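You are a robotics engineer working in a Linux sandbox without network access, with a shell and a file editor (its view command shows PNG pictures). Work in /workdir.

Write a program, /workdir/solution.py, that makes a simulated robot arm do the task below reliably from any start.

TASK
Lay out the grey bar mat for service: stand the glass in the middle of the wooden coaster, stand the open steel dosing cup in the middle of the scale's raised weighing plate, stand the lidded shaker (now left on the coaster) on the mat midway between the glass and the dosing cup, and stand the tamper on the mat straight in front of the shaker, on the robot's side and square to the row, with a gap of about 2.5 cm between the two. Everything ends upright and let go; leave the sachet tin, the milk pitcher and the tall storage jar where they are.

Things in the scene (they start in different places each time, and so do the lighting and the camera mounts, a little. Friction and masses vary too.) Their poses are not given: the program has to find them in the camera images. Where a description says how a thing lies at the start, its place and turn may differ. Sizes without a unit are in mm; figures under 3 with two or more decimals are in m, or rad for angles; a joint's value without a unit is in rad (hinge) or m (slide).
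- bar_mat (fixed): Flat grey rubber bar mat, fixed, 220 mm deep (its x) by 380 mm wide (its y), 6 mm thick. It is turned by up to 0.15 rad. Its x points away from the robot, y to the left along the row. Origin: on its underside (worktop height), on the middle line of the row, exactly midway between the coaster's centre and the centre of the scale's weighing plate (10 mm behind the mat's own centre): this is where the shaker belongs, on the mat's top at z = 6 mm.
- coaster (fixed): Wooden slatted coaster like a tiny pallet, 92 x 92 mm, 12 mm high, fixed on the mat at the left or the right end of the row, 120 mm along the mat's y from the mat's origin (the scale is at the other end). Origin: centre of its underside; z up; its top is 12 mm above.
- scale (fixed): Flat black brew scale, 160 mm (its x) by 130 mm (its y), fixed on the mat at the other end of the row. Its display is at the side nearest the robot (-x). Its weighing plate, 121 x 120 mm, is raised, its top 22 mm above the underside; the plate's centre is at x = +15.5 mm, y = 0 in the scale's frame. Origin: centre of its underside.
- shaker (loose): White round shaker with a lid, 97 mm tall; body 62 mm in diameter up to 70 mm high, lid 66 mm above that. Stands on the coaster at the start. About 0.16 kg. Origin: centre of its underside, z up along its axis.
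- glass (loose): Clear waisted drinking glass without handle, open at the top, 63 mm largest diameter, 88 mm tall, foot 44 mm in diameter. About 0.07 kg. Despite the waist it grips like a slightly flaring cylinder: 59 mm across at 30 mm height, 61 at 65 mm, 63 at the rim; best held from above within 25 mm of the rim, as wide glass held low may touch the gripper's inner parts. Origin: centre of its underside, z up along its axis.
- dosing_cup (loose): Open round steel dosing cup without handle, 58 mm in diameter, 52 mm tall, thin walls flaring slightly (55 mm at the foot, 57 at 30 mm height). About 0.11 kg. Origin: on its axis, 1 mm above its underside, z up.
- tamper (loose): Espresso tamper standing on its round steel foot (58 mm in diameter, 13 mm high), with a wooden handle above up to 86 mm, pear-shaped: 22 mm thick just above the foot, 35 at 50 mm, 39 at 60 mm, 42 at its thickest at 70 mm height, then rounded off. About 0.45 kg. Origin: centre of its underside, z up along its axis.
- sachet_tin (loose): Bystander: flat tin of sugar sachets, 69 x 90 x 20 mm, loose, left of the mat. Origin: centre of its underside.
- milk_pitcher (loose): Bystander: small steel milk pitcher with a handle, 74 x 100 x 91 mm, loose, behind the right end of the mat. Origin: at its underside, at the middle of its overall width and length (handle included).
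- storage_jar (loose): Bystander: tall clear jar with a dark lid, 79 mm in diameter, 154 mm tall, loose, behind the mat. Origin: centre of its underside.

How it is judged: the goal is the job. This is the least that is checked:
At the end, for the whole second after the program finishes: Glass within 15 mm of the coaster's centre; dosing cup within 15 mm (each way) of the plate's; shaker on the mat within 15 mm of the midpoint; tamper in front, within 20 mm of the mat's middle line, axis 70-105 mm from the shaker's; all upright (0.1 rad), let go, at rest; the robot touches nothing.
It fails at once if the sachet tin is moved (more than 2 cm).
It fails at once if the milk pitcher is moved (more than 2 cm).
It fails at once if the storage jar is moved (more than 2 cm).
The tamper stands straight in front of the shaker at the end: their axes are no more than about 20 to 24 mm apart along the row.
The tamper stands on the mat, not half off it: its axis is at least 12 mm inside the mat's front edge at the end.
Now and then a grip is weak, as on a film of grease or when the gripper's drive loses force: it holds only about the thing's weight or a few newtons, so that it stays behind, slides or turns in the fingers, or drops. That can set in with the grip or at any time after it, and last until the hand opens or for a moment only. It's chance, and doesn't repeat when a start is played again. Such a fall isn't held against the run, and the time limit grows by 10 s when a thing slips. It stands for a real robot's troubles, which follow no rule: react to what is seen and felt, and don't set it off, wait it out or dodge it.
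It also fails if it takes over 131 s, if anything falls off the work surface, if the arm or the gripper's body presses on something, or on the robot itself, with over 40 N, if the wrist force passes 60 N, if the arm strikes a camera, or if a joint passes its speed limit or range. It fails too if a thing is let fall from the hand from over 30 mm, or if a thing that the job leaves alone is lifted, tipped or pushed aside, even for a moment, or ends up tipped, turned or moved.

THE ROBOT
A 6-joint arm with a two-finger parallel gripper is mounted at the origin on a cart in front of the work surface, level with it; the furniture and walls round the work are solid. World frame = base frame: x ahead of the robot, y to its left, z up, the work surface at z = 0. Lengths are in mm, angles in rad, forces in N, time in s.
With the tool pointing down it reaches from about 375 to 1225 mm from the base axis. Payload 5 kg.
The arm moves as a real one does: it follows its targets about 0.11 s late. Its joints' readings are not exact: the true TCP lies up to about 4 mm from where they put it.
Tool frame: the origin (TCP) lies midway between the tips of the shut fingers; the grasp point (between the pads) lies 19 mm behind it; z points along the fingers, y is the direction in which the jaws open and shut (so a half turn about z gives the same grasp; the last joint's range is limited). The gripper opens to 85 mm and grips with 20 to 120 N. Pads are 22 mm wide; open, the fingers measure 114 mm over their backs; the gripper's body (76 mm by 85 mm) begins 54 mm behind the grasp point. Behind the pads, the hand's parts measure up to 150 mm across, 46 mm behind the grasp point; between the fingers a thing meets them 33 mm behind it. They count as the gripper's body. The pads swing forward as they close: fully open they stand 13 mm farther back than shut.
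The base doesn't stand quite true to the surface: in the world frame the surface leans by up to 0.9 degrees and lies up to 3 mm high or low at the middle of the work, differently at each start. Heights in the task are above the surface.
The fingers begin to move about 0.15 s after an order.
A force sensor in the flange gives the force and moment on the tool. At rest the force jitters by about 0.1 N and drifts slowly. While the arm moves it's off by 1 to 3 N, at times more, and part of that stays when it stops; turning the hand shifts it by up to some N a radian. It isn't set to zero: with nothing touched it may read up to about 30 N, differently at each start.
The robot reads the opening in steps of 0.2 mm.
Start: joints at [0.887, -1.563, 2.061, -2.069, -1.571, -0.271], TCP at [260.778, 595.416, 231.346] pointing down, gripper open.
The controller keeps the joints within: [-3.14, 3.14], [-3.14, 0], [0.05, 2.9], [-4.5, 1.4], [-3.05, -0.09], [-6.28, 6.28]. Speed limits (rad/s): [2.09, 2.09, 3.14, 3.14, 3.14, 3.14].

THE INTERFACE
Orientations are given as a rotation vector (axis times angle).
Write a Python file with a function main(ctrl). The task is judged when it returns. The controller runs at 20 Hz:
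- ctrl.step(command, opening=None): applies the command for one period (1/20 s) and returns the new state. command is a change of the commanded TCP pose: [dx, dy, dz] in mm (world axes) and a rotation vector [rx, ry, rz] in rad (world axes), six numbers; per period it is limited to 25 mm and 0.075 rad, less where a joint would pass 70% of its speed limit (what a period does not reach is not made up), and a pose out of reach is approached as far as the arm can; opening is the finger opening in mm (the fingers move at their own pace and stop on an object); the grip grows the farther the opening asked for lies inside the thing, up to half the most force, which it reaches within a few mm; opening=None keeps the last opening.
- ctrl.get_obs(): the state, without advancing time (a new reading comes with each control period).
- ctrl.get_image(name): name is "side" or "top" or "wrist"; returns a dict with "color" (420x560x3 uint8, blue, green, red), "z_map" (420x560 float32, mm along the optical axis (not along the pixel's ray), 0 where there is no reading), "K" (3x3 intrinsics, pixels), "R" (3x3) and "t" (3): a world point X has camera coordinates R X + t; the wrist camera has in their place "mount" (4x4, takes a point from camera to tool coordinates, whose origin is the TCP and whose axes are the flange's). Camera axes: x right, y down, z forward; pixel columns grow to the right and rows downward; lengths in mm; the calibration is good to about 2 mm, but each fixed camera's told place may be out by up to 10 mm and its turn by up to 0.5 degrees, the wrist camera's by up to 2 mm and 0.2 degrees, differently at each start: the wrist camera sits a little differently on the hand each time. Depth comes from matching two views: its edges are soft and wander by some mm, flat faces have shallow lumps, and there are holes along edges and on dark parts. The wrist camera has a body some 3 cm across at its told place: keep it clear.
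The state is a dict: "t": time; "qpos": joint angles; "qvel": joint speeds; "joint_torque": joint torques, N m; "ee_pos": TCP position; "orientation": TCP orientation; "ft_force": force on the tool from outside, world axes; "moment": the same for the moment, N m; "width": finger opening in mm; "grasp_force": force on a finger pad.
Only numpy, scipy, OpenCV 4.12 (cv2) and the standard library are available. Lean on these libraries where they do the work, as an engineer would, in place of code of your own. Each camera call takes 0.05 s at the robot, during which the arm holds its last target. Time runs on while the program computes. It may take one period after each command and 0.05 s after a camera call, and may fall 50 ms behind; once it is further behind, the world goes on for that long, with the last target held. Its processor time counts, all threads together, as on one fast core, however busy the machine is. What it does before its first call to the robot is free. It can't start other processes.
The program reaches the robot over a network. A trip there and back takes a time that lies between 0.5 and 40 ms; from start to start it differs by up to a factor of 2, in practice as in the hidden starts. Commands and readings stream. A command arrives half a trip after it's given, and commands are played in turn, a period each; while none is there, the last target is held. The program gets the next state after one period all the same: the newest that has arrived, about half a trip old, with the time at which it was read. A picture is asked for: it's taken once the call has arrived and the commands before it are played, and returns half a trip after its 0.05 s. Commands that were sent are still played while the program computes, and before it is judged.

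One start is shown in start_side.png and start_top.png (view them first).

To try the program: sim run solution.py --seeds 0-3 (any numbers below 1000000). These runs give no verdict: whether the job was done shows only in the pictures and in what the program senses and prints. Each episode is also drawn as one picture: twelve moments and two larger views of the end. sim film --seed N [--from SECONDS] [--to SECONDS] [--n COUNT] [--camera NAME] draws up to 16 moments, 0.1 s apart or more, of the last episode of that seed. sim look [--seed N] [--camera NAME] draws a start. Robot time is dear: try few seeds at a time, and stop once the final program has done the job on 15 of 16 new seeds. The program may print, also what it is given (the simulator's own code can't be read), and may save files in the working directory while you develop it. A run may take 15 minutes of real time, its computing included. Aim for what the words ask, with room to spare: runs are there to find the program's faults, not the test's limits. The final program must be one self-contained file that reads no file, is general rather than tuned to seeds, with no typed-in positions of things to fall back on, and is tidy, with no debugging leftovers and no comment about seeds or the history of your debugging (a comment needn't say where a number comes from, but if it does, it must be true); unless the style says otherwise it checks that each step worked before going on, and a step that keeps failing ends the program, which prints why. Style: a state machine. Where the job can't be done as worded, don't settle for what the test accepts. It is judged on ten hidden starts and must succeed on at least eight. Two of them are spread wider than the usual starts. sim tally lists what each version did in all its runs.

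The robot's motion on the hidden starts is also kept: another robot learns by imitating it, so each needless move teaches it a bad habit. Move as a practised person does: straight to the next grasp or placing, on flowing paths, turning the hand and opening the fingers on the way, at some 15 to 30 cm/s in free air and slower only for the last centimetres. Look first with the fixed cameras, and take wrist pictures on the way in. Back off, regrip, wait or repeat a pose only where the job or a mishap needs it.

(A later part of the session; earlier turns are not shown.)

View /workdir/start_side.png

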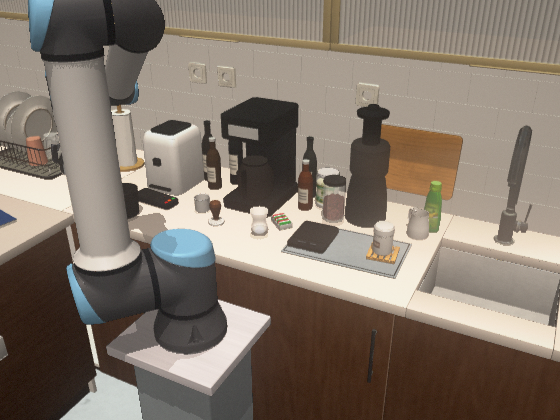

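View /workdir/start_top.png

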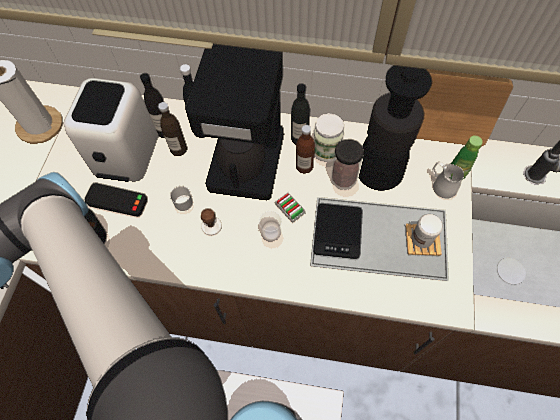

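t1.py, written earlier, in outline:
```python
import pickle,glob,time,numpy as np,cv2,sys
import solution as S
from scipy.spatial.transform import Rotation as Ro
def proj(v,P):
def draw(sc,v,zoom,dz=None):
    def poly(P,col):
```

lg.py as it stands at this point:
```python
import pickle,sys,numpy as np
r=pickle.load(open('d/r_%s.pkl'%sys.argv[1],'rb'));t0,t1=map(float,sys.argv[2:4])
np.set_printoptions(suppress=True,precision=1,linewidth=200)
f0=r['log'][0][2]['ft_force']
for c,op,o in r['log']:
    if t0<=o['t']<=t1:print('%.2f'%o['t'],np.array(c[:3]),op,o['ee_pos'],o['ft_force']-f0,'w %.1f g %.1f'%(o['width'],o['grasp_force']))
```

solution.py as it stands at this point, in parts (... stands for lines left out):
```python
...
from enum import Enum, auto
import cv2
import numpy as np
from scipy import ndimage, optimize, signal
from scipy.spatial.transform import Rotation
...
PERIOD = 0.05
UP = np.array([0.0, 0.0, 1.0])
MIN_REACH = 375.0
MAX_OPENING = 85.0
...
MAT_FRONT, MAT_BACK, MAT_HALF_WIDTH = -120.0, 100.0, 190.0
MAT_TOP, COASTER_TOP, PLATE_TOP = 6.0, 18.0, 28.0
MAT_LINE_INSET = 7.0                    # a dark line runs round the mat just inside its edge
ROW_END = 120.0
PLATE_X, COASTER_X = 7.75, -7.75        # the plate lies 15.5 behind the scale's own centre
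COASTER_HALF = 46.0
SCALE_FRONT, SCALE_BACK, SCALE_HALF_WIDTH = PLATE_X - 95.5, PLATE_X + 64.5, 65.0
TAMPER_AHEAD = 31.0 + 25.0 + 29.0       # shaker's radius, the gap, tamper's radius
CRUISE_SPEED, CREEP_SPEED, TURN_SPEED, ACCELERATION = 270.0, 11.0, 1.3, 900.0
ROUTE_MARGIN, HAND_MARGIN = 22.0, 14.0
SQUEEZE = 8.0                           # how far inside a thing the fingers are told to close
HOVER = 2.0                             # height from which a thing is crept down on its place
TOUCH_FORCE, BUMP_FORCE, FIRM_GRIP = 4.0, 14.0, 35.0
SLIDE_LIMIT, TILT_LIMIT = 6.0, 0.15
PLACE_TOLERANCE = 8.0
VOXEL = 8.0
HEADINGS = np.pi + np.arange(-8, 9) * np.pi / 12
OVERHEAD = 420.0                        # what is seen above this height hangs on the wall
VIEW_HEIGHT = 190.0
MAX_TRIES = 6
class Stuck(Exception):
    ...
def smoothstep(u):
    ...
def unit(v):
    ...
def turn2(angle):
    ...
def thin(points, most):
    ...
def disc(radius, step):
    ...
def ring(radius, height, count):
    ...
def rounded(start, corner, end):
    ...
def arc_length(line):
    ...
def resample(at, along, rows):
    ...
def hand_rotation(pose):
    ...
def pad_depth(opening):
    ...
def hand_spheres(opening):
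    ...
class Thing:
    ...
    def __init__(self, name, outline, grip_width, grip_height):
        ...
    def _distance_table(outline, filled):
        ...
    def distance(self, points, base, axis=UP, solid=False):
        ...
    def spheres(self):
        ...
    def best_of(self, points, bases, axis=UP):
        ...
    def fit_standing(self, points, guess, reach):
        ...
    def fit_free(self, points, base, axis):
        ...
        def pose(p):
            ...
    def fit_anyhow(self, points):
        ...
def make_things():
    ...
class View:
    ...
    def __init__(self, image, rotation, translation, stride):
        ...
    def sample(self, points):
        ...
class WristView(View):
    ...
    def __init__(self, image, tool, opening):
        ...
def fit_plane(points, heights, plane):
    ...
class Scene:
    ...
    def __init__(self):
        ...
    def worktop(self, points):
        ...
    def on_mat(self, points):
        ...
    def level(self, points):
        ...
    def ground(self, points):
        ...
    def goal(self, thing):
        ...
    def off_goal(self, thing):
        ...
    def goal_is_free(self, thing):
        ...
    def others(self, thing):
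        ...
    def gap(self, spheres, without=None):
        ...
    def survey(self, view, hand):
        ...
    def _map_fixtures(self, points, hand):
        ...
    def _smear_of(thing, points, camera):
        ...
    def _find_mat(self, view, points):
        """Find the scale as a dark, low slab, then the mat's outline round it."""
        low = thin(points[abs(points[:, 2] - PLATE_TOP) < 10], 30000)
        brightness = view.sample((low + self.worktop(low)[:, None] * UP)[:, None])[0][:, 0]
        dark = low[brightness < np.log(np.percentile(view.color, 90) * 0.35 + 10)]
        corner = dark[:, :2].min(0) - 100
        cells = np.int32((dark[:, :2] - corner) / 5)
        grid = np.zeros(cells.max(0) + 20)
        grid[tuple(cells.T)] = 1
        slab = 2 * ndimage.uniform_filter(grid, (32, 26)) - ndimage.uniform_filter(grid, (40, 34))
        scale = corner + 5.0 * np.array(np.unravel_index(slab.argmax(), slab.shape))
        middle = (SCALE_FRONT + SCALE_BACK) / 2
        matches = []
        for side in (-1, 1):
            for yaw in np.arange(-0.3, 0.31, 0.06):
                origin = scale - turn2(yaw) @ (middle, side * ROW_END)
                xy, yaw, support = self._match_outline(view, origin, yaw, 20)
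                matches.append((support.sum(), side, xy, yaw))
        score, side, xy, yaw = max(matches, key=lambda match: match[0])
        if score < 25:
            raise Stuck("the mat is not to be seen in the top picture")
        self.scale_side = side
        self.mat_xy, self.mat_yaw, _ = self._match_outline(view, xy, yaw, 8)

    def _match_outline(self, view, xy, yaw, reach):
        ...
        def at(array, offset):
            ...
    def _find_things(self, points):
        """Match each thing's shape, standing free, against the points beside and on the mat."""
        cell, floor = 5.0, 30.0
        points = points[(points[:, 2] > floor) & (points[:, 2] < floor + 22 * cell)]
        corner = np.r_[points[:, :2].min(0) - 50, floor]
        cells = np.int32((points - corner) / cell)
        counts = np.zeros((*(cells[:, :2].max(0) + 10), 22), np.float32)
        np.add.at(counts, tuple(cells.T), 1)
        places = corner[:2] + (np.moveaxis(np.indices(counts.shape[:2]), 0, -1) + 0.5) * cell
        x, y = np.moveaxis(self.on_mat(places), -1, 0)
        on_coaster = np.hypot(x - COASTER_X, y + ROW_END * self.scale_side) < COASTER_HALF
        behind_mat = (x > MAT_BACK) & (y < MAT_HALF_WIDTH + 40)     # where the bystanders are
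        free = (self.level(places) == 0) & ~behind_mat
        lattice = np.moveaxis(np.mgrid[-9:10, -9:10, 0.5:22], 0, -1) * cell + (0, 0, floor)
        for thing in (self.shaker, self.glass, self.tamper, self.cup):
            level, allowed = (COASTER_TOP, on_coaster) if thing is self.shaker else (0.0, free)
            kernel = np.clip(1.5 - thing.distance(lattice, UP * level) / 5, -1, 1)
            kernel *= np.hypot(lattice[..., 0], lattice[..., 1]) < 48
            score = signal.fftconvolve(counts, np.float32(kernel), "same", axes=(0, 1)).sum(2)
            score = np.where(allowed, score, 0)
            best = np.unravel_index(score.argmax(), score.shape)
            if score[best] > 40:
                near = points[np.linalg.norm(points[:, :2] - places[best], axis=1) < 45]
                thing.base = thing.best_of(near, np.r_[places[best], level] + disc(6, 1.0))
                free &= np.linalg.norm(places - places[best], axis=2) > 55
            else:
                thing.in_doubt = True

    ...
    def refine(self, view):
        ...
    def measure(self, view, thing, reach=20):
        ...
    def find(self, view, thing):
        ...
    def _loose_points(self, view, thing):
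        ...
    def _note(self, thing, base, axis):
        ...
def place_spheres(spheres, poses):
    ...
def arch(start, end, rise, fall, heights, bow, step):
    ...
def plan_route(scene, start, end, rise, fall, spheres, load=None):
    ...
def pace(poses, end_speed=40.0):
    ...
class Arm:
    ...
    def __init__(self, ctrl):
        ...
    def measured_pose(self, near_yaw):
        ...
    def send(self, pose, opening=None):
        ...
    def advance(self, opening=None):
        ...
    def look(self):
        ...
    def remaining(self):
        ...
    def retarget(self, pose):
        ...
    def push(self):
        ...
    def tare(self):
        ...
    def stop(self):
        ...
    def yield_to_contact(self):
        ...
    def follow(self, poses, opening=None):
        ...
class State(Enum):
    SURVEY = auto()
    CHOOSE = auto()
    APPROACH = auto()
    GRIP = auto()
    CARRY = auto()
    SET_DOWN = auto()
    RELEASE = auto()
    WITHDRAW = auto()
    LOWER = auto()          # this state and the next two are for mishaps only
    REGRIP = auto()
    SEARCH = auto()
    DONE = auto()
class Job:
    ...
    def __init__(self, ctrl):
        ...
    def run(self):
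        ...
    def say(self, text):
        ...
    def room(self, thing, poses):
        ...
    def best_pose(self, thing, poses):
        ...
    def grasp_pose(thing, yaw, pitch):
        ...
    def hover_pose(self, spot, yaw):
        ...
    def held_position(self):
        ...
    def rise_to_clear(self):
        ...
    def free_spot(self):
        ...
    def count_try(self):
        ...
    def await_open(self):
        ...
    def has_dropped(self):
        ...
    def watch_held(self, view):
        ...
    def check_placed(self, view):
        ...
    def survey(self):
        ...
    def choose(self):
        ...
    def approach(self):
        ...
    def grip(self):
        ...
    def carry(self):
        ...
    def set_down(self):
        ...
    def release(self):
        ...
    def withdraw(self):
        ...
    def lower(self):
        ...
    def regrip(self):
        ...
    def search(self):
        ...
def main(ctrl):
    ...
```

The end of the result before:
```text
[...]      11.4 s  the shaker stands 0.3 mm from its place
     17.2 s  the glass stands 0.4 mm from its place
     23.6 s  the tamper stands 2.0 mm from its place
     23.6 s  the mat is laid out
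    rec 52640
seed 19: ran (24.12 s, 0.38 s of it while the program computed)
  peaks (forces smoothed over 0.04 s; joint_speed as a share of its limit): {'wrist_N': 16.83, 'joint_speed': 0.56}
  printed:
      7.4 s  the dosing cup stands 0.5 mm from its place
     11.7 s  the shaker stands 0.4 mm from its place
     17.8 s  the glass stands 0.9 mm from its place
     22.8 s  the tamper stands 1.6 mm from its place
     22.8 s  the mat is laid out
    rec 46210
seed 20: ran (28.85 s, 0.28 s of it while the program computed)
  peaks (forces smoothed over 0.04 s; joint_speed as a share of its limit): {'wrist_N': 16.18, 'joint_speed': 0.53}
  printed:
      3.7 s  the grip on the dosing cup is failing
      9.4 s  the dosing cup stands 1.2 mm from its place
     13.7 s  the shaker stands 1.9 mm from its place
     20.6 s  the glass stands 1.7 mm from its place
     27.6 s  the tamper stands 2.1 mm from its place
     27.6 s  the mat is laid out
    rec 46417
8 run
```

```bash
cd /workdir; cat > t7.py <<'E'
import pickle,glob,numpy as np,cv2
src=open('solution.py').read()
src=src.replace("            if score[best] > 40:","            LOG.append((thing,score,places,best))\n            if score[best] > 40:").replace("        if score < 25:","        M.append((round(score),round(max(m[0] for m in matches if np.linalg.norm(m[2]-xy)>15))))\n        if score < 25:")
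G={'LOG':[],'M':[]};exec(src,G)
for f in sorted(glob.glob('d/r_*.pkl')):
    r=pickle.load(open(f,'rb'));n,a,im,b=r['pics'][0];sc=G['Scene']();G['LOG'].clear()
    sc.survey(G['View'](im,im['R'],im['t'],1),a['ee_pos']);o=[]
    for t,s,p,b in G['LOG']:
        s2=np.where(np.linalg.norm(p-p[b],axis=2)>45,s,0);o.append('%s %d/%d@%s'%(t.name[:3],s[b],s2.max(),p[np.unravel_index(s2.argmax(),s.shape)].round().astype(int)))
    print(G['M'][-1],sc.mat_xy.round(),round(sc.mat_yaw,2),*o)
I=np.full((900,1800,3),255,np.uint8)
for k,f in enumerate(['59996','46210','33433']):
    L=pickle.load(open('d/r_%s.pkl'%f,'rb'))['log'];t=np.array([o['t'] for c,_,o in L]);P=np.array([o['ee_pos'] for c,_,o in L]);v=np.linalg.norm(np.diff(P,axis=0),axis=1)/np.diff(t)
    y0=300*k+295
    cv2.polylines(I,[np.int32(np.c_[t[1:]*64,y0-v*.85])],False,(255,0,0));cv2.polylines(I,[np.int32(np.c_[t*64,y0-P[:,2]])],False,(0,150,0));cv2.polylines(I,[np.int32(np.c_[t*64,y0-np.array([o['width'] for c,_,o in L])])],False,(0,0,255))
    print(np.sort(np.diff(t))[-6:].round(2),t[np.argsort(np.diff(t))[-6:]].round(1))
cv2.imwrite('a.png',I)
E
python3 t7.py
cat > t8.py <<'E'
import pickle,glob,numpy as np,cv2,solution as S
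from scipy.spatial.transform import Rotation as Ro
T=[]
for f in ['59996','46210','33433','46417','52640','62344']:
  r=pickle.load(open('d/r_%s.pkl'%f,'rb'));sc=S.Scene();n,a,im,b=r['pics'][0]
  sc.survey(S.View(im,im['R'],im['t'],1),a['ee_pos'])
  for n,a,im,b in r['pics'][1:]:
    M=np.eye(4);M[:3,:3]=Ro.from_rotvec(a['orientation']).as_matrix();M[:3,3]=a['ee_pos'];v=S.WristView(im,M,a['width']);sc.refine(v)
  sc.refine(v);I=cv2.resize(v.color,None,fx=2,fy=2);I=np.uint8(255*(I/255.)**.6)
  import t1
  for t in sc.things:
    g=sc.goal(t);b=t.fit_standing(v.points,g,20);print(f,t.name,None if b is None else (sc.on_mat(b)).round(1),end='; ')
    cv2.polylines(I,[np.int32(t1.proj(v,g+S.ring(t.radius if t is not sc.glass else 22,0,30))*2+.5)],True,(0,0,255))
  for x,s,h,z in((7.75,1,60,28),(-7.75,-1,46,18)):
    p=sc.mat_xy+(np.array([(-h,-h),(h,-h),(h,h),(-h,h)])+(x,s*sc.scale_side*120))@S.turn2(sc.mat_yaw).T;cv2.polylines(I,[np.int32(t1.proj(v,np.c_[p,sc.worktop(p)+z])*2+.5)],True,(0,255,0))
  print();T.append(I[230:730,100:1020])
cv2.imwrite('b.png',np.vstack([np.hstack(T[i:i+2]) for i in(0,2,4)]))
E
python3 t8.py
```

View /workdir/a.png

View /workdir/b.png

```text
(87, 28) [512. -46.] 0.08 sha 529/22@[488  28] gla 275/79@[478 218] tam 142/30@[443 558] dos 80/25@[503 263]
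(69, 20) [ 504. -147.] -0.04 sha 577/52@[461 -10] gla 318/97@[441 240] tam 171/95@[421 565] dos 109/29@[486 255]
(83, 28) [ 497. -227.] -0.1 sha 542/62@[461 -87] gla 278/92@[466  88] tam 134/51@[426 578] dos 98/27@[416  78]
(81, 22) [ 539. -242.] -0.11 sha 532/16@[ 475 -373] gla 236/97@[450 407] tam 149/71@[440 562] dos 80/22@[415 372]
(85, 28) [ 543. -228.] 0.01 sha 644/60@[ 494 -333] gla 344/90@[509 162] tam 143/34@[429 562] dos 90/23@[549 187]
(82, 27) [ 545. -187.] -0.14 sha 572/62@[ 475 -306] gla 250/97@[550 359] tam 162/81@[430 564] dos 95/20@[600 359]
(81, 29) [ 568. -235.] 0.12 sha 575/32@[ 502 -104] gla 312/90@[412 361] tam 176/45@[437 571] dos 105/24@[377 321]
(82, 25) [ 518. -267.] -0.12 sha 652/18@[ 456 -363] gla 246/90@[561 322] tam 155/80@[446 562] dos 95/21@[596 357]
(82, 27) [ 558. -152.] -0.07 sha 467/81@[518 -13] gla 269/73@[608 367] tam 145/50@[443 557] dos 98/18@[663 372]
(79, 25) [ 515. -100.] -0.12 sha 547/31@[476  17] gla 306/108@[456 442] tam 139/43@[441 572] dos 115/23@[411 412]
(61, 23) [ 513. -275.] 0.01 sha 474/25@[ 489 -114] gla 294/69@[484  81] tam 104/51@[439 546] dos 72/19@[434  71]
(84, 26) [ 539. -211.] -0.15 sha 557/8@[ 477 -354] gla 304/86@[417 231] tam 158/44@[447 561] dos 96/26@[467 236]
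(83, 24) [ 523. -155.] -0.12 sha 528/62@[488 -21] gla 280/61@[478 184] tam 107/15@[453 544] dos 70/22@[508 224]
(79, 21) [ 475. -151.] -0.14 sha 541/0@[ 299 -531] gla 272/85@[389 159] tam 130/22@[434 534] dos 89/24@[434 179]
(68, 22) [ 511. -199.] -0.14 sha 518/63@[474 -79] gla 296/88@[484 171] tam 140/73@[434 566] dos 96/21@[514 211]
(76, 22) [ 551. -229.] -0.08 sha 591/8@[ 497 -373] gla 282/90@[477 602] tam 145/14@[597 362] dos 102/23@[677 392]
(82, 21) [ 547. -200.] -0.04 sha 591/9@[ 491 -335] gla 258/83@[601 350] tam 159/19@[441 555] dos 101/19@[651 365]
(89, 29) [ 539. -286.] 0.02 sha 599/0@[ 294 -531] gla 286/91@[494 184] tam 154/32@[439 559] dos 108/26@[524 229]
(80, 25) [ 541. -119.] 0.08 sha 520/51@[483 -17] gla 284/86@[468 183] tam 131/47@[453 563] dos 89/29@[518 188]
(68, 21) [ 576. -219.] -0.03 sha 532/82@[ 533 -100] gla 244/94@[578 410] tam 133/61@[428 560] dos 98/25@[603 455]
[0.12 0.12 0.12 0.12 0.12 0.19] [ 7.6 18.6 14.4 23.4 20.4 13.7]
[0.12 0.12 0.12 0.12 0.12 0.17] [13.2  9.9  8.  16.4 16.1  2.5]
[0.12 0.12 0.12 0.12 0.12 0.12] [24.6 23.8 15.1 20.  18.4 16.1]
59996 dosing cup [  8.6 117.5]; 59996 shaker [ 1.1 -2.9]; 59996 glass [  -5.4 -115.6]; 59996 tamper [-84.6   2.7]; 
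46210 dosing cup [   9.8 -116.6]; 46210 shaker [-0.1 -6.6]; 46210 glass [ -5.7 117.1]; 46210 tamper [-85.9   3.7]; 
33433 dosing cup [   7.9 -118.4]; 33433 shaker [-0.3  0.2]; 33433 glass [ -6.8 121.4]; 33433 tamper [-87.1   0.6]; 
46417 dosing cup [   8.2 -119.6]; 46417 shaker [0.3 1.3]; 46417 glass [ -6.8 121.4]; 46417 tamper [-86.6  -0.1]; 
52640 dosing cup [   8.7 -117.4]; 52640 shaker [0.5 1.7]; 52640 glass [ -6.1 120.2]; 52640 tamper [-86.4  -1.1]; 
62344 dosing cup [  8.2 118.3]; 62344 shaker [1.3 2.9]; 62344 glass [  -5.4 -118.9]; 62344 tamper [-87.2   0.2];
```

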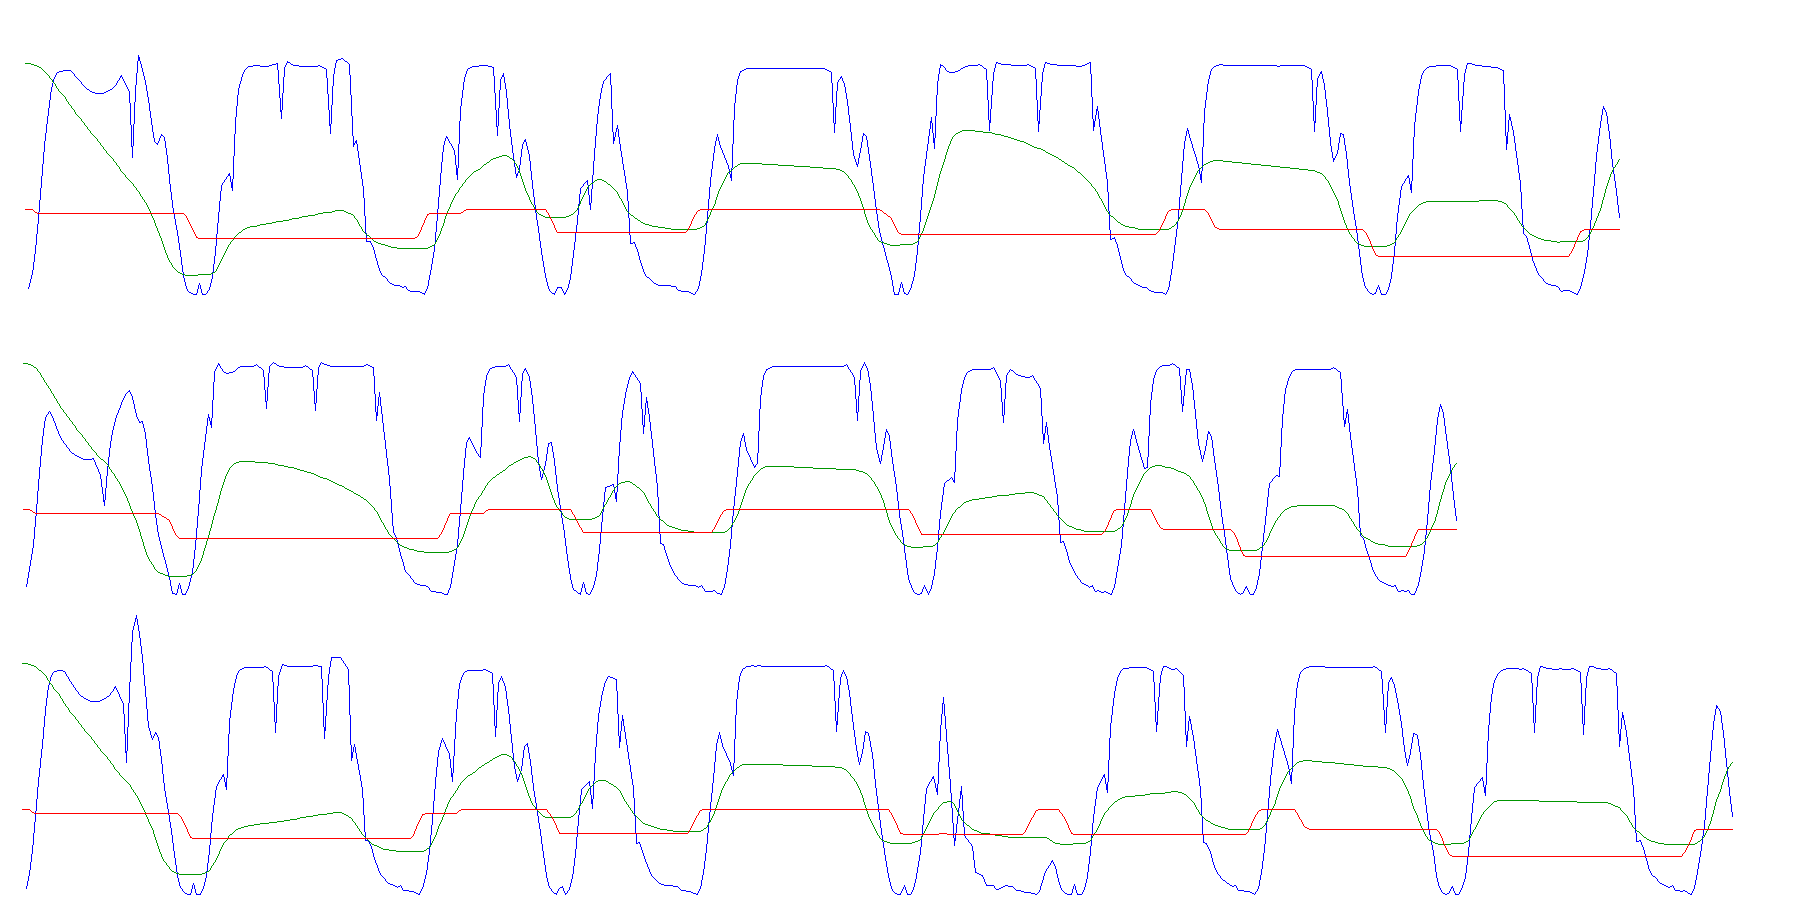

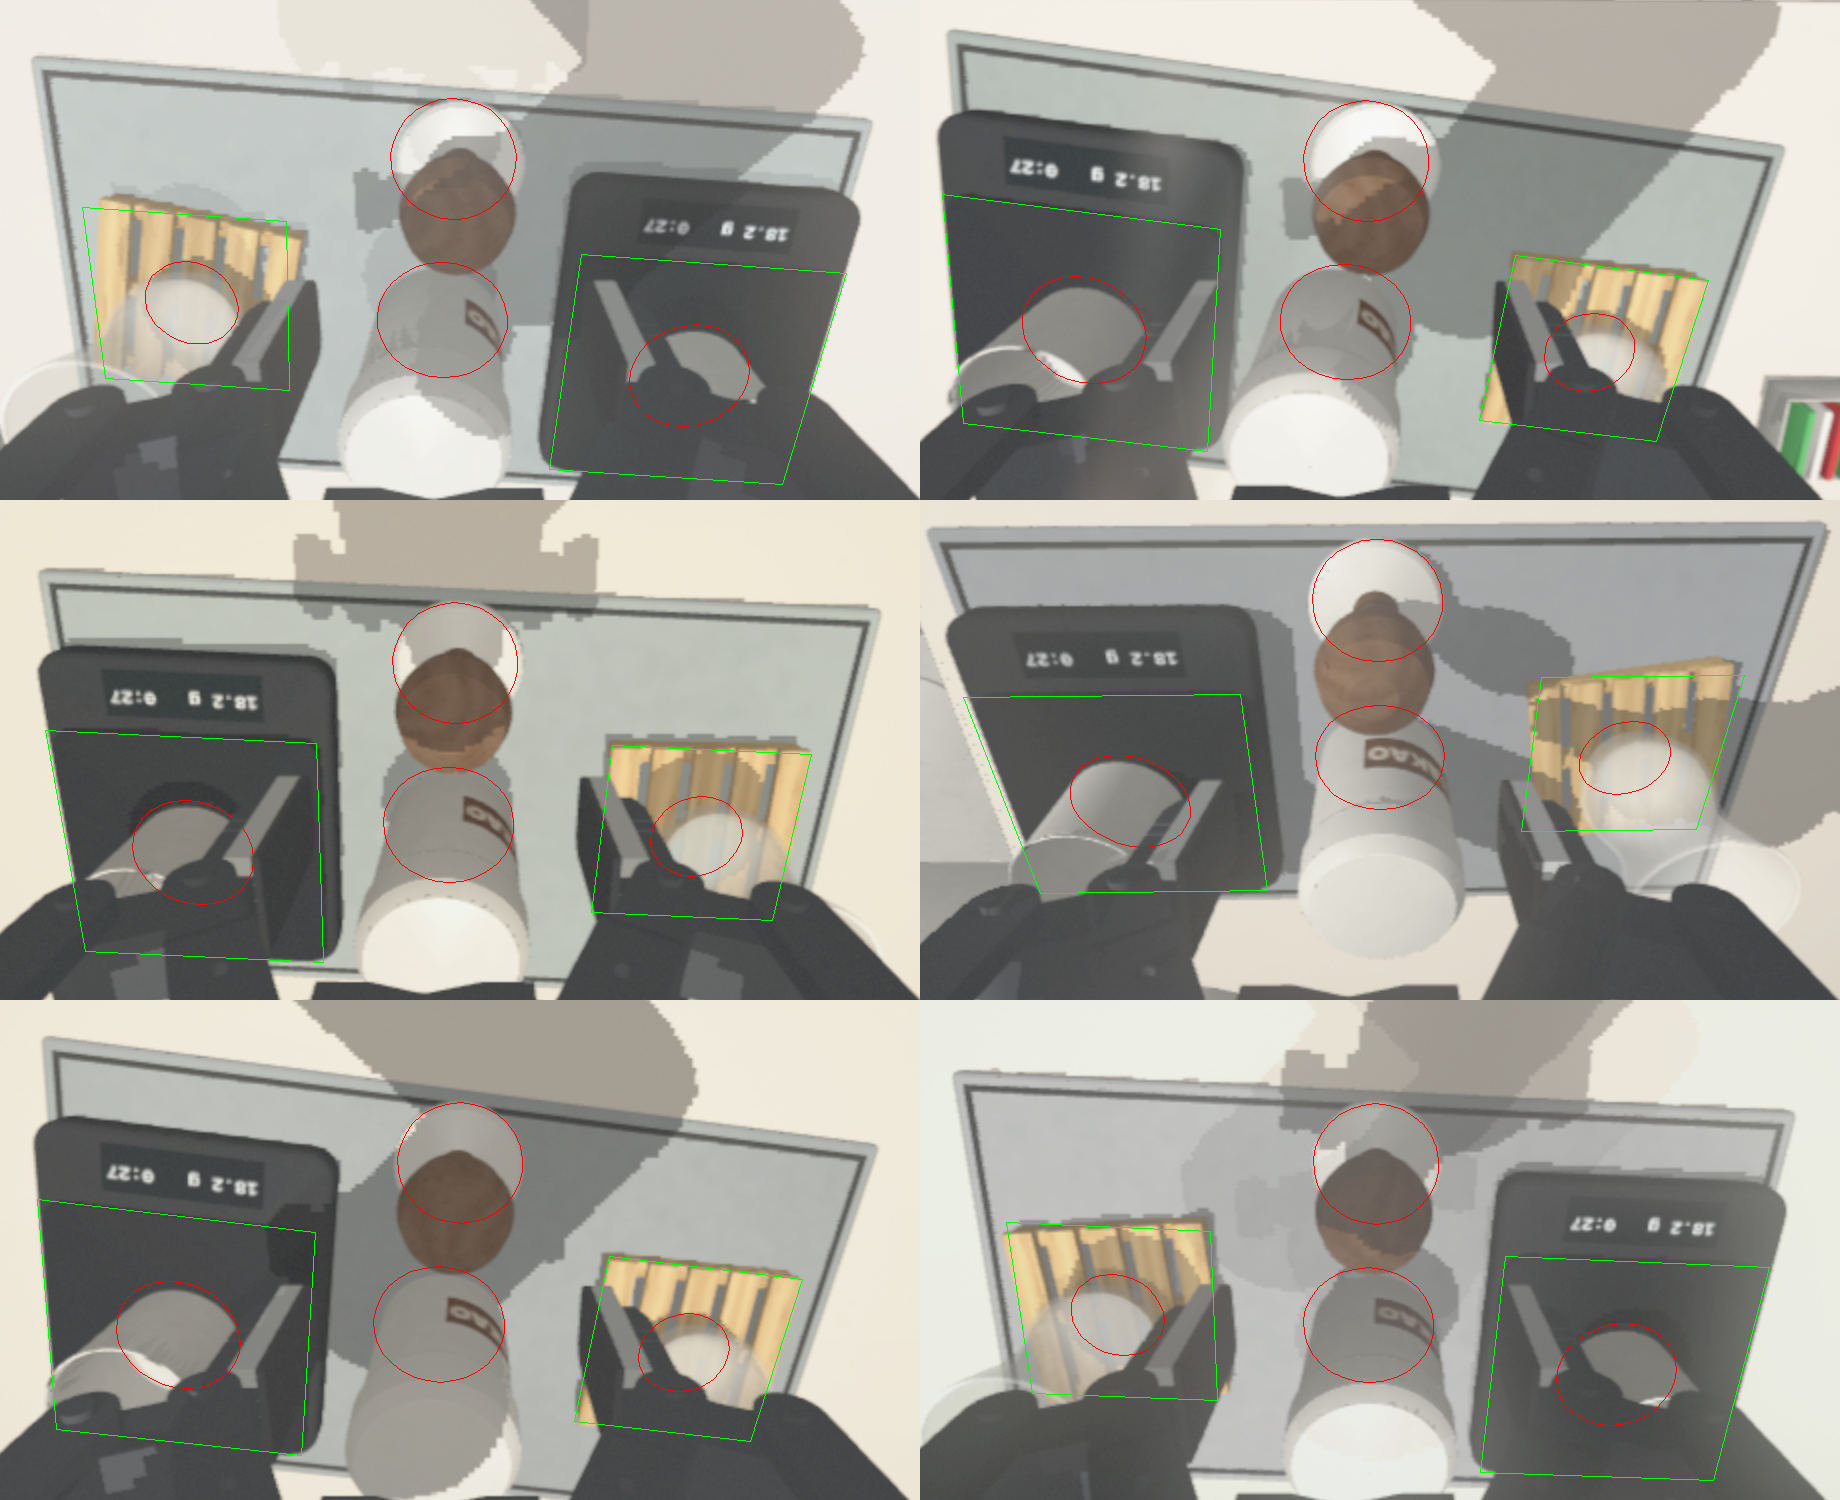

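```bash
cd /workdir; sed -n '/^seed 19: ran/,/^seed 20: ran/p' o1.txt | cut -c1-130; for k in -2 -4; do sed "s|^G=|src=src.replace('/ 5, -1, 1)','/ 5, $k, 1)');G=|" t7.py > t7b.py; python3 t7b.py | head -20 | sed 's/@\[[^]]*\]//g' | cut -c20-; echo; done
```

```text
seed 19: ran (24.12 s, 0.38 s of it while the program computed)
  peaks (forces smoothed over 0.04 s; joint_speed as a share of its limit): {'wrist_N': 16.83, 'joint_speed': 0.56}
  printed:
      0.0 s     choose dosing cup [452.47 440.51  14.     3.14   0.  ] room 28
      1.5 s     seen, change [ -4.6 -13.6   4.4]
      2.9 s     grip 56.4 63 N route top 133 end [ 503.13 -233.46   43.54    3.14    0.  ]
      3.2 s     held [-2.9 -1.3 15.4] [ 0.02 -0.01 -1.  ] share 0.97 g 64 mat [ 510.4 -113.4]
      4.1 s     held [-2.8 -1.2 15.4] [ 0.02 -0.01 -1.  ] share 0.97 g 64 mat [ 510.4 -113.4]
      4.8 s     held [-2.8 -1.1 15.3] [ 0.02 -0.01 -1.  ] share 0.98 g 64 mat [ 512.4 -113.7]
      5.8 s     held [-2.6 -1.2 15.3] [ 0.01 -0.01 -1.  ] share 0.98 g 64 mat [ 513.4 -113.8]
      6.0 s     held [-2.8 -1.1 15.4] [ 0.02 -0.01 -1.  ] share 0.98 g 64 mat [ 513.4 -113.8]
      6.6 s     touch at -0.1 [0.7 0.7 4.1]
      6.7 s     choose shaker [522.86  10.92  75.84   3.14   0.  ] room 64
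      7.4 s  the dosing cup stands 0.5 mm from its place
      8.0 s     seen, change [ 0.3 -1.1 -0.6]
      9.2 s     grip 62.4 64 N route top 114 end [ 510.9  -113.49   64.74    3.14    0.  ]
      9.5 s     held [-0.  -1.  57.1] [-0.01 -0.01 -1.  ] share 0.99 g 66 mat [ 511.5 -116.1]
      9.9 s     held [-0.1 -1.  57.1] [-0.   -0.01 -1.  ] share 0.99 g 66 mat [ 510.2 -122.5]
     10.2 s     held [-0.1 -1.1 57.2] [-0.   -0.01 -1.  ] share 0.99 g 66 mat [ 510.2 -122.5]
     10.9 s     touch at -1.2 [-2.7  1.1 14.4]
     11.0 s     choose glass [533.86 385.92  48.75   3.14   0.  ] room 48
     11.7 s  the shaker stands 0.4 mm from its place
     13.3 s     seen, change [ 3.9  0.2 -1. ]
     14.4 s     grip 60.2 65 N route top 103 end [518.65  -2.53  65.79   3.14   0.  ]
     14.8 s     held [ 1.2 -0.9 43.7] [-0.01 -0.01 -1.  ] share 0.95 g 65 mat [ 510.2 -122.5]
     15.6 s     held [ 0.9 -1.1 43.3] [-0. -0. -1.] share 0.96 g 65 mat [ 510.8 -118. ]
     16.2 s     held [ 0.9 -0.9 43.6] [-0.   -0.01 -1.  ] share 0.97 g 65 mat [ 511.8 -118.2]
     16.5 s     held [ 1.1 -0.9 43.5] [-0.   -0.01 -1.  ] share 0.97 g 65 mat [ 511.8 -118.2]
     17.0 s     touch at 0.6 [-1.2  1.4 13.8]
     17.1 s     choose tamper [414.86 199.92  44.85   3.14   0.  ] room 67
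     17.8 s  the glass stands 0.9 mm from its place
     18.4 s     seen, change [-0.6 -2.1 -0.7]
     19.5 s     grip 38.9 59 N route top 90 end [ 426.22 -101.5    51.14    3.14    0.  ]
     19.9 s     held [-1.3 -1.6 43. ] [ 0.02 -0.   -1.  ] share 0.98 g 61 mat [ 510.4 -112.9]
     20.9 s     held [-1.7 -1.3 43. ] [ 0.02 -0.   -1.  ] share 0.98 g 61 mat [ 512.  -113.1]
     21.2 s     held [-1.5 -1.8 43. ] [ 0.02  0.01 -1.  ] share 0.98 g 61 mat [ 512.  -113.1]
     21.8 s     touch at -0.2 [-2.5  1.9 14.5]
     22.8 s  the tamper stands 1.6 mm from its place
     22.8 s  the mat is laid out
    rec 46210
seed 20: ran (28.85 s, 0.28 s of it while the program computed)
] 0.08 sha 527/9 gla 258/79 tam 129/12 dos 80/21
7.] -0.04 sha 574/31 gla 300/97 tam 161/38 dos 109/22
7.] -0.1 sha 542/42 gla 267/92 tam 130/20 dos 98/27
2.] -0.11 sha 531/0 gla 223/97 tam 143/32 dos 80/20
8.] 0.01 sha 639/33 gla 333/90 tam 137/11 dos 90/17
7.] -0.14 sha 569/42 gla 229/97 tam 158/30 dos 95/14
5.] 0.12 sha 574/12 gla 301/90 tam 172/14 dos 105/24
7.] -0.12 sha 651/0 gla 231/90 tam 140/49 dos 95/15
2.] -0.07 sha 467/64 gla 255/73 tam 135/9 dos 98/13
0.] -0.12 sha 543/13 gla 292/108 tam 136/8 dos 114/21
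5.] 0.01 sha 471/14 gla 289/69 tam 100/16 dos 72/19
1.] -0.15 sha 555/0 gla 292/86 tam 148/10 dos 96/23
5.] -0.12 sha 526/41 gla 264/61 tam 105/12 dos 70/19
1.] -0.14 sha 538/0 gla 258/85 tam 127/17 dos 89/22
9.] -0.14 sha 518/37 gla 287/88 tam 137/20 dos 96/20
9.] -0.08 sha 590/0 gla 261/85 tam 142/12 dos 102/20
0.] -0.04 sha 585/0 gla 241/83 tam 155/7 dos 101/16
6.] 0.02 sha 598/0 gla 277/90 tam 151/2 dos 108/21
9.] 0.08 sha 517/33 gla 270/86 tam 125/11 dos 89/25
9.] -0.03 sha 530/64 gla 228/94 tam 128/9 dos 98/20

] 0.08 sha 527/9 gla 255/79 tam 112/11 dos 80/21
7.] -0.04 sha 574/31 gla 294/97 tam 155/14 dos 109/22
7.] -0.1 sha 542/42 gla 265/92 tam 129/20 dos 98/27
2.] -0.11 sha 531/0 gla 219/97 tam 140/3 dos 80/20
8.] 0.01 sha 639/33 gla 332/90 tam 134/10 dos 90/17
7.] -0.14 sha 569/42 gla 222/97 tam 155/3 dos 95/13
5.] 0.12 sha 574/11 gla 299/90 tam 169/13 dos 105/24
7.] -0.12 sha 651/0 gla 228/90 tam 130/18 dos 95/14
2.] -0.07 sha 467/64 gla 249/73 tam 128/3 dos 98/13
0.] -0.12 sha 543/13 gla 288/108 tam 134/5 dos 114/21
5.] 0.01 sha 471/14 gla 289/69 tam 99/15 dos 72/19
1.] -0.15 sha 555/0 gla 286/86 tam 139/10 dos 96/23
5.] -0.12 sha 526/41 gla 255/61 tam 105/11 dos 70/19
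1.] -0.14 sha 538/0 gla 255/85 tam 127/17 dos 89/22
9.] -0.14 sha 518/37 gla 286/88 tam 134/14 dos 96/20
9.] -0.08 sha 590/0 gla 254/85 tam 142/12 dos 102/20
0.] -0.04 sha 585/0 gla 233/83 tam 152/5 dos 101/16
6.] 0.02 sha 598/0 gla 274/90 tam 150/2 dos 108/21
9.] 0.08 sha 517/33 gla 267/86 tam 122/11 dos 89/25
9.] -0.03 sha 530/64 gla 219/94 tam 126/3 dos 98/20
```

```bash
cd /workdir; sed -i 's|/ 5, -1, 1)|/ 5, -3, 1)|' solution.py; cat > t9.py <<'E'
import pickle,glob,numpy as np,cv2,solution as S,t1,sys
from scipy.spatial.transform import Rotation as Ro
def wv(a,im,b):
    sh=.8*(1-.05/max(b['t']-a['t'],.05));M=np.eye(4);M[:3,:3]=Ro.from_rotvec(a['orientation']).as_matrix();M[:3,3]=a['ee_pos']*(1-sh)+sh*b['ee_pos'];return S.WristView(im,M,a['width'])
if __name__=='__main__':
 T=[]
 for f in ['46210','59996']:
  r=pickle.load(open('d/r_%s.pkl'%f,'rb'));sc=S.Scene();n,a,im,b=r['pics'][0]
  sc.survey(S.View(im,im['R'],im['t'],1),a['ee_pos'])
  v=wv(*r['pics'][-1][1:]);sc.refine(v);sc.refine(v);xy,yaw=sc.mat_xy.copy(),sc.mat_yaw
  for n,a,im,b in r['pics'][1:]:
    v=wv(a,im,b);sc.mat_xy,sc.mat_yaw=xy.copy(),yaw;P=S.thin(v.points,4000);sc.plane=S.fit_plane(P,P[:,2]-sc.level(P),sc.plane)
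    m=sc._match_outline(v,xy,yaw,8);print(f,'%.1f'%a['t'],(b['ee_pos']-a['ee_pos']).round(),sc.on_mat(-v.R.T@v.t).round(),sc.on_mat(m[0]).round(1),round(m[1]-yaw,3),m[2].round(),sc.worktop(xy).round(1))
    if f=='46210' and 9<a['t']<10:
        for t in sc.things:t.base=None
        T.append(t1.draw(sc,v,1.7))
 cv2.imwrite('a.png',np.hstack(T))
E
python3 t9.py
```

View /workdir/a.png

```text
46210 4.8 [  2. -17.  -1.] [-197.  168.] [ 1. -0.] 0.005 [20.  0.] 1.0
46210 5.7 [  6. -16.  -4.] [-103.  -67.] [ 1.5 -7. ] 0.0 [22.  5.] -0.2
46210 6.0 [ 3. -5. -8.] [ -74. -114.] [ 1.5 -0. ] 0.0 [19.  4.] -0.3
46210 7.3 [ 1.  4. 10.] [ -69. -120.] [0.5 0. ] 0.005 [26.  4.] -0.7
46210 8.0 [ 2. 20.  3.] [-76.  12.] [0.5 4.5] 0.005 [51.  7.] 0.6
46210 9.5 [-0. -3.  9.] [-82. 121.] [0.5 0.5] 0.005 [25. 19.] 1.4
46210 9.9 [ -2. -19.  -4.] [-79.  51.] [ 1.  -6.5] 0.0 [37. 11.] 0.1
46210 10.2 [-1. -6. -8.] [-77.  -2.] [ 1. -3.] 0.0 [33. 13.] -0.5
46210 11.7 [0. 7. 9.] [-77.  -7.] [0.5 2.5] 0.005 [46. 20.] 0.8
46210 13.2 [ 1. 20. -0.] [-114.  385.] [-0.   7.5] 0.0 [2. 8.] 1.3
46210 14.8 [ 0. -4. 10.] [-120.  495.] [0. 0.] 0.0 [0. 0.] 2.2
46210 15.5 [ -1. -20.   1.] [-104.  328.] [-0.5 -2.5] 0.0 [4. 9.] 1.3
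46210 16.1 [ -1. -19.  -1.] [-90. 173.] [ 1. -0.] 0.0 [22.  4.] 0.7
46210 16.4 [-0. -6. -7.] [-84. 122.] [ 1. -1.] 0.0 [23. 14.] -0.1
46210 17.8 [-2.  4.  9.] [-84. 116.] [-0.5  1.5] 0.0 [33. 27.] 0.3
46210 18.3 [-8. 15. -1.] [-156.  214.] [-2.5  3. ] 0.0 [12. 12.] 1.1
46210 19.8 [ 0. -3.  9.] [-217.  292.] [ 1.  -0.5] 0.0 [4. 5.] 0.9
46210 20.8 [  1. -17.  -1.] [-175.   62.] [ 0.5 -4. ] 0.005 [25.  4.] 0.3
46210 21.1 [ 0. -6. -7.] [-165.    8.] [-0.5 -3. ] 0.0 [30.  6.] 0.2
46210 22.8 [-0.  0.  4.] [-163.    0.] [-0.5 -0.5] 0.0 [32. 19.] 0.0
59996 5.6 [ 2. -7. -7.] [-71. 126.] [ 2.5 -0. ] 0.005 [19.  4.] 3.3
59996 7.0 [-1. -4. 12.] [-69. 116.] [ 1.5 -1. ] 0.0 [31.  5.] 2.6
59996 7.6 [ -3. -19.   3.] [-78. -13.] [1.5 1. ] 0.005 [46. 15.] 3.2
59996 9.1 [ 1.  2. 10.] [ -83. -112.] [ 1.5 -0.5] 0.0 [23. 22.] 2.4
59996 9.4 [ 3. 16. -3.] [-79. -60.] [ 1.  -2.5] 0.0 [27. 26.] 3.2
59996 9.7 [ 0.  5. -8.] [-75.  -9.] [ 1.5 -0.5] 0.0 [33. 27.] 3.4
59996 11.3 [-1.  6. 10.] [-75.  -1.] [1. 1.] 0.0 [45. 29.] 2.5
59996 12.9 [-3. 19. -0.] [-167.  390.] [0. 8.] 0.0 [3. 8.] 3.9
59996 14.4 [-0. -1. 14.] [-189.  495.] [0. 0.] 0.0 [0. 0.] 3.7
59996 15.3 [  1. -20.  -1.] [-164.  338.] [ 1.5 -4.5] 0.0 [9. 9.] 4.3
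59996 16.1 [ -3. -20.  -2.] [-160.  136.] [1.5 0.5] 0.005 [24.  5.] 3.7
59996 16.9 [ 10. -14.  -4.] [-131.  -81.] [-0.5  1.5] 0.0 [27. 21.] 3.4
59996 17.2 [ 5. -2. -9.] [ -90. -116.] [ 1.  -0.5] 0.0 [21. 21.] 3.1
59996 18.6 [-1.  5. 10.] [ -83. -117.] [ 1.  -0.5] 0.0 [31. 28.] 2.3
59996 20.4 [-4. 20. -1.] [-198.  314.] [2.5 2. ] 0.005 [9. 5.] 4.0
59996 21.9 [ 0. -4. 10.] [-224.  410.] [0. 0.] 0.0 [0. 0.] 3.2
59996 22.7 [ -1. -20.   0.] [-204.  242.] [1. 0.] 0.0 [11.  3.] 3.6
59996 23.4 [  6. -19.  -1.] [-196.   55.] [1. 0.] 0.0 [21.  3.] 2.8
59996 23.6 [ 4. -5. -7.] [-168.    9.] [-0.5  1. ] 0.0 [30. 11.] 3.6
59996 25.3 [-0.  0.  4.] [-161.    2.] [ 1.  -0.5] 0.0 [32. 20.] 2.8
```

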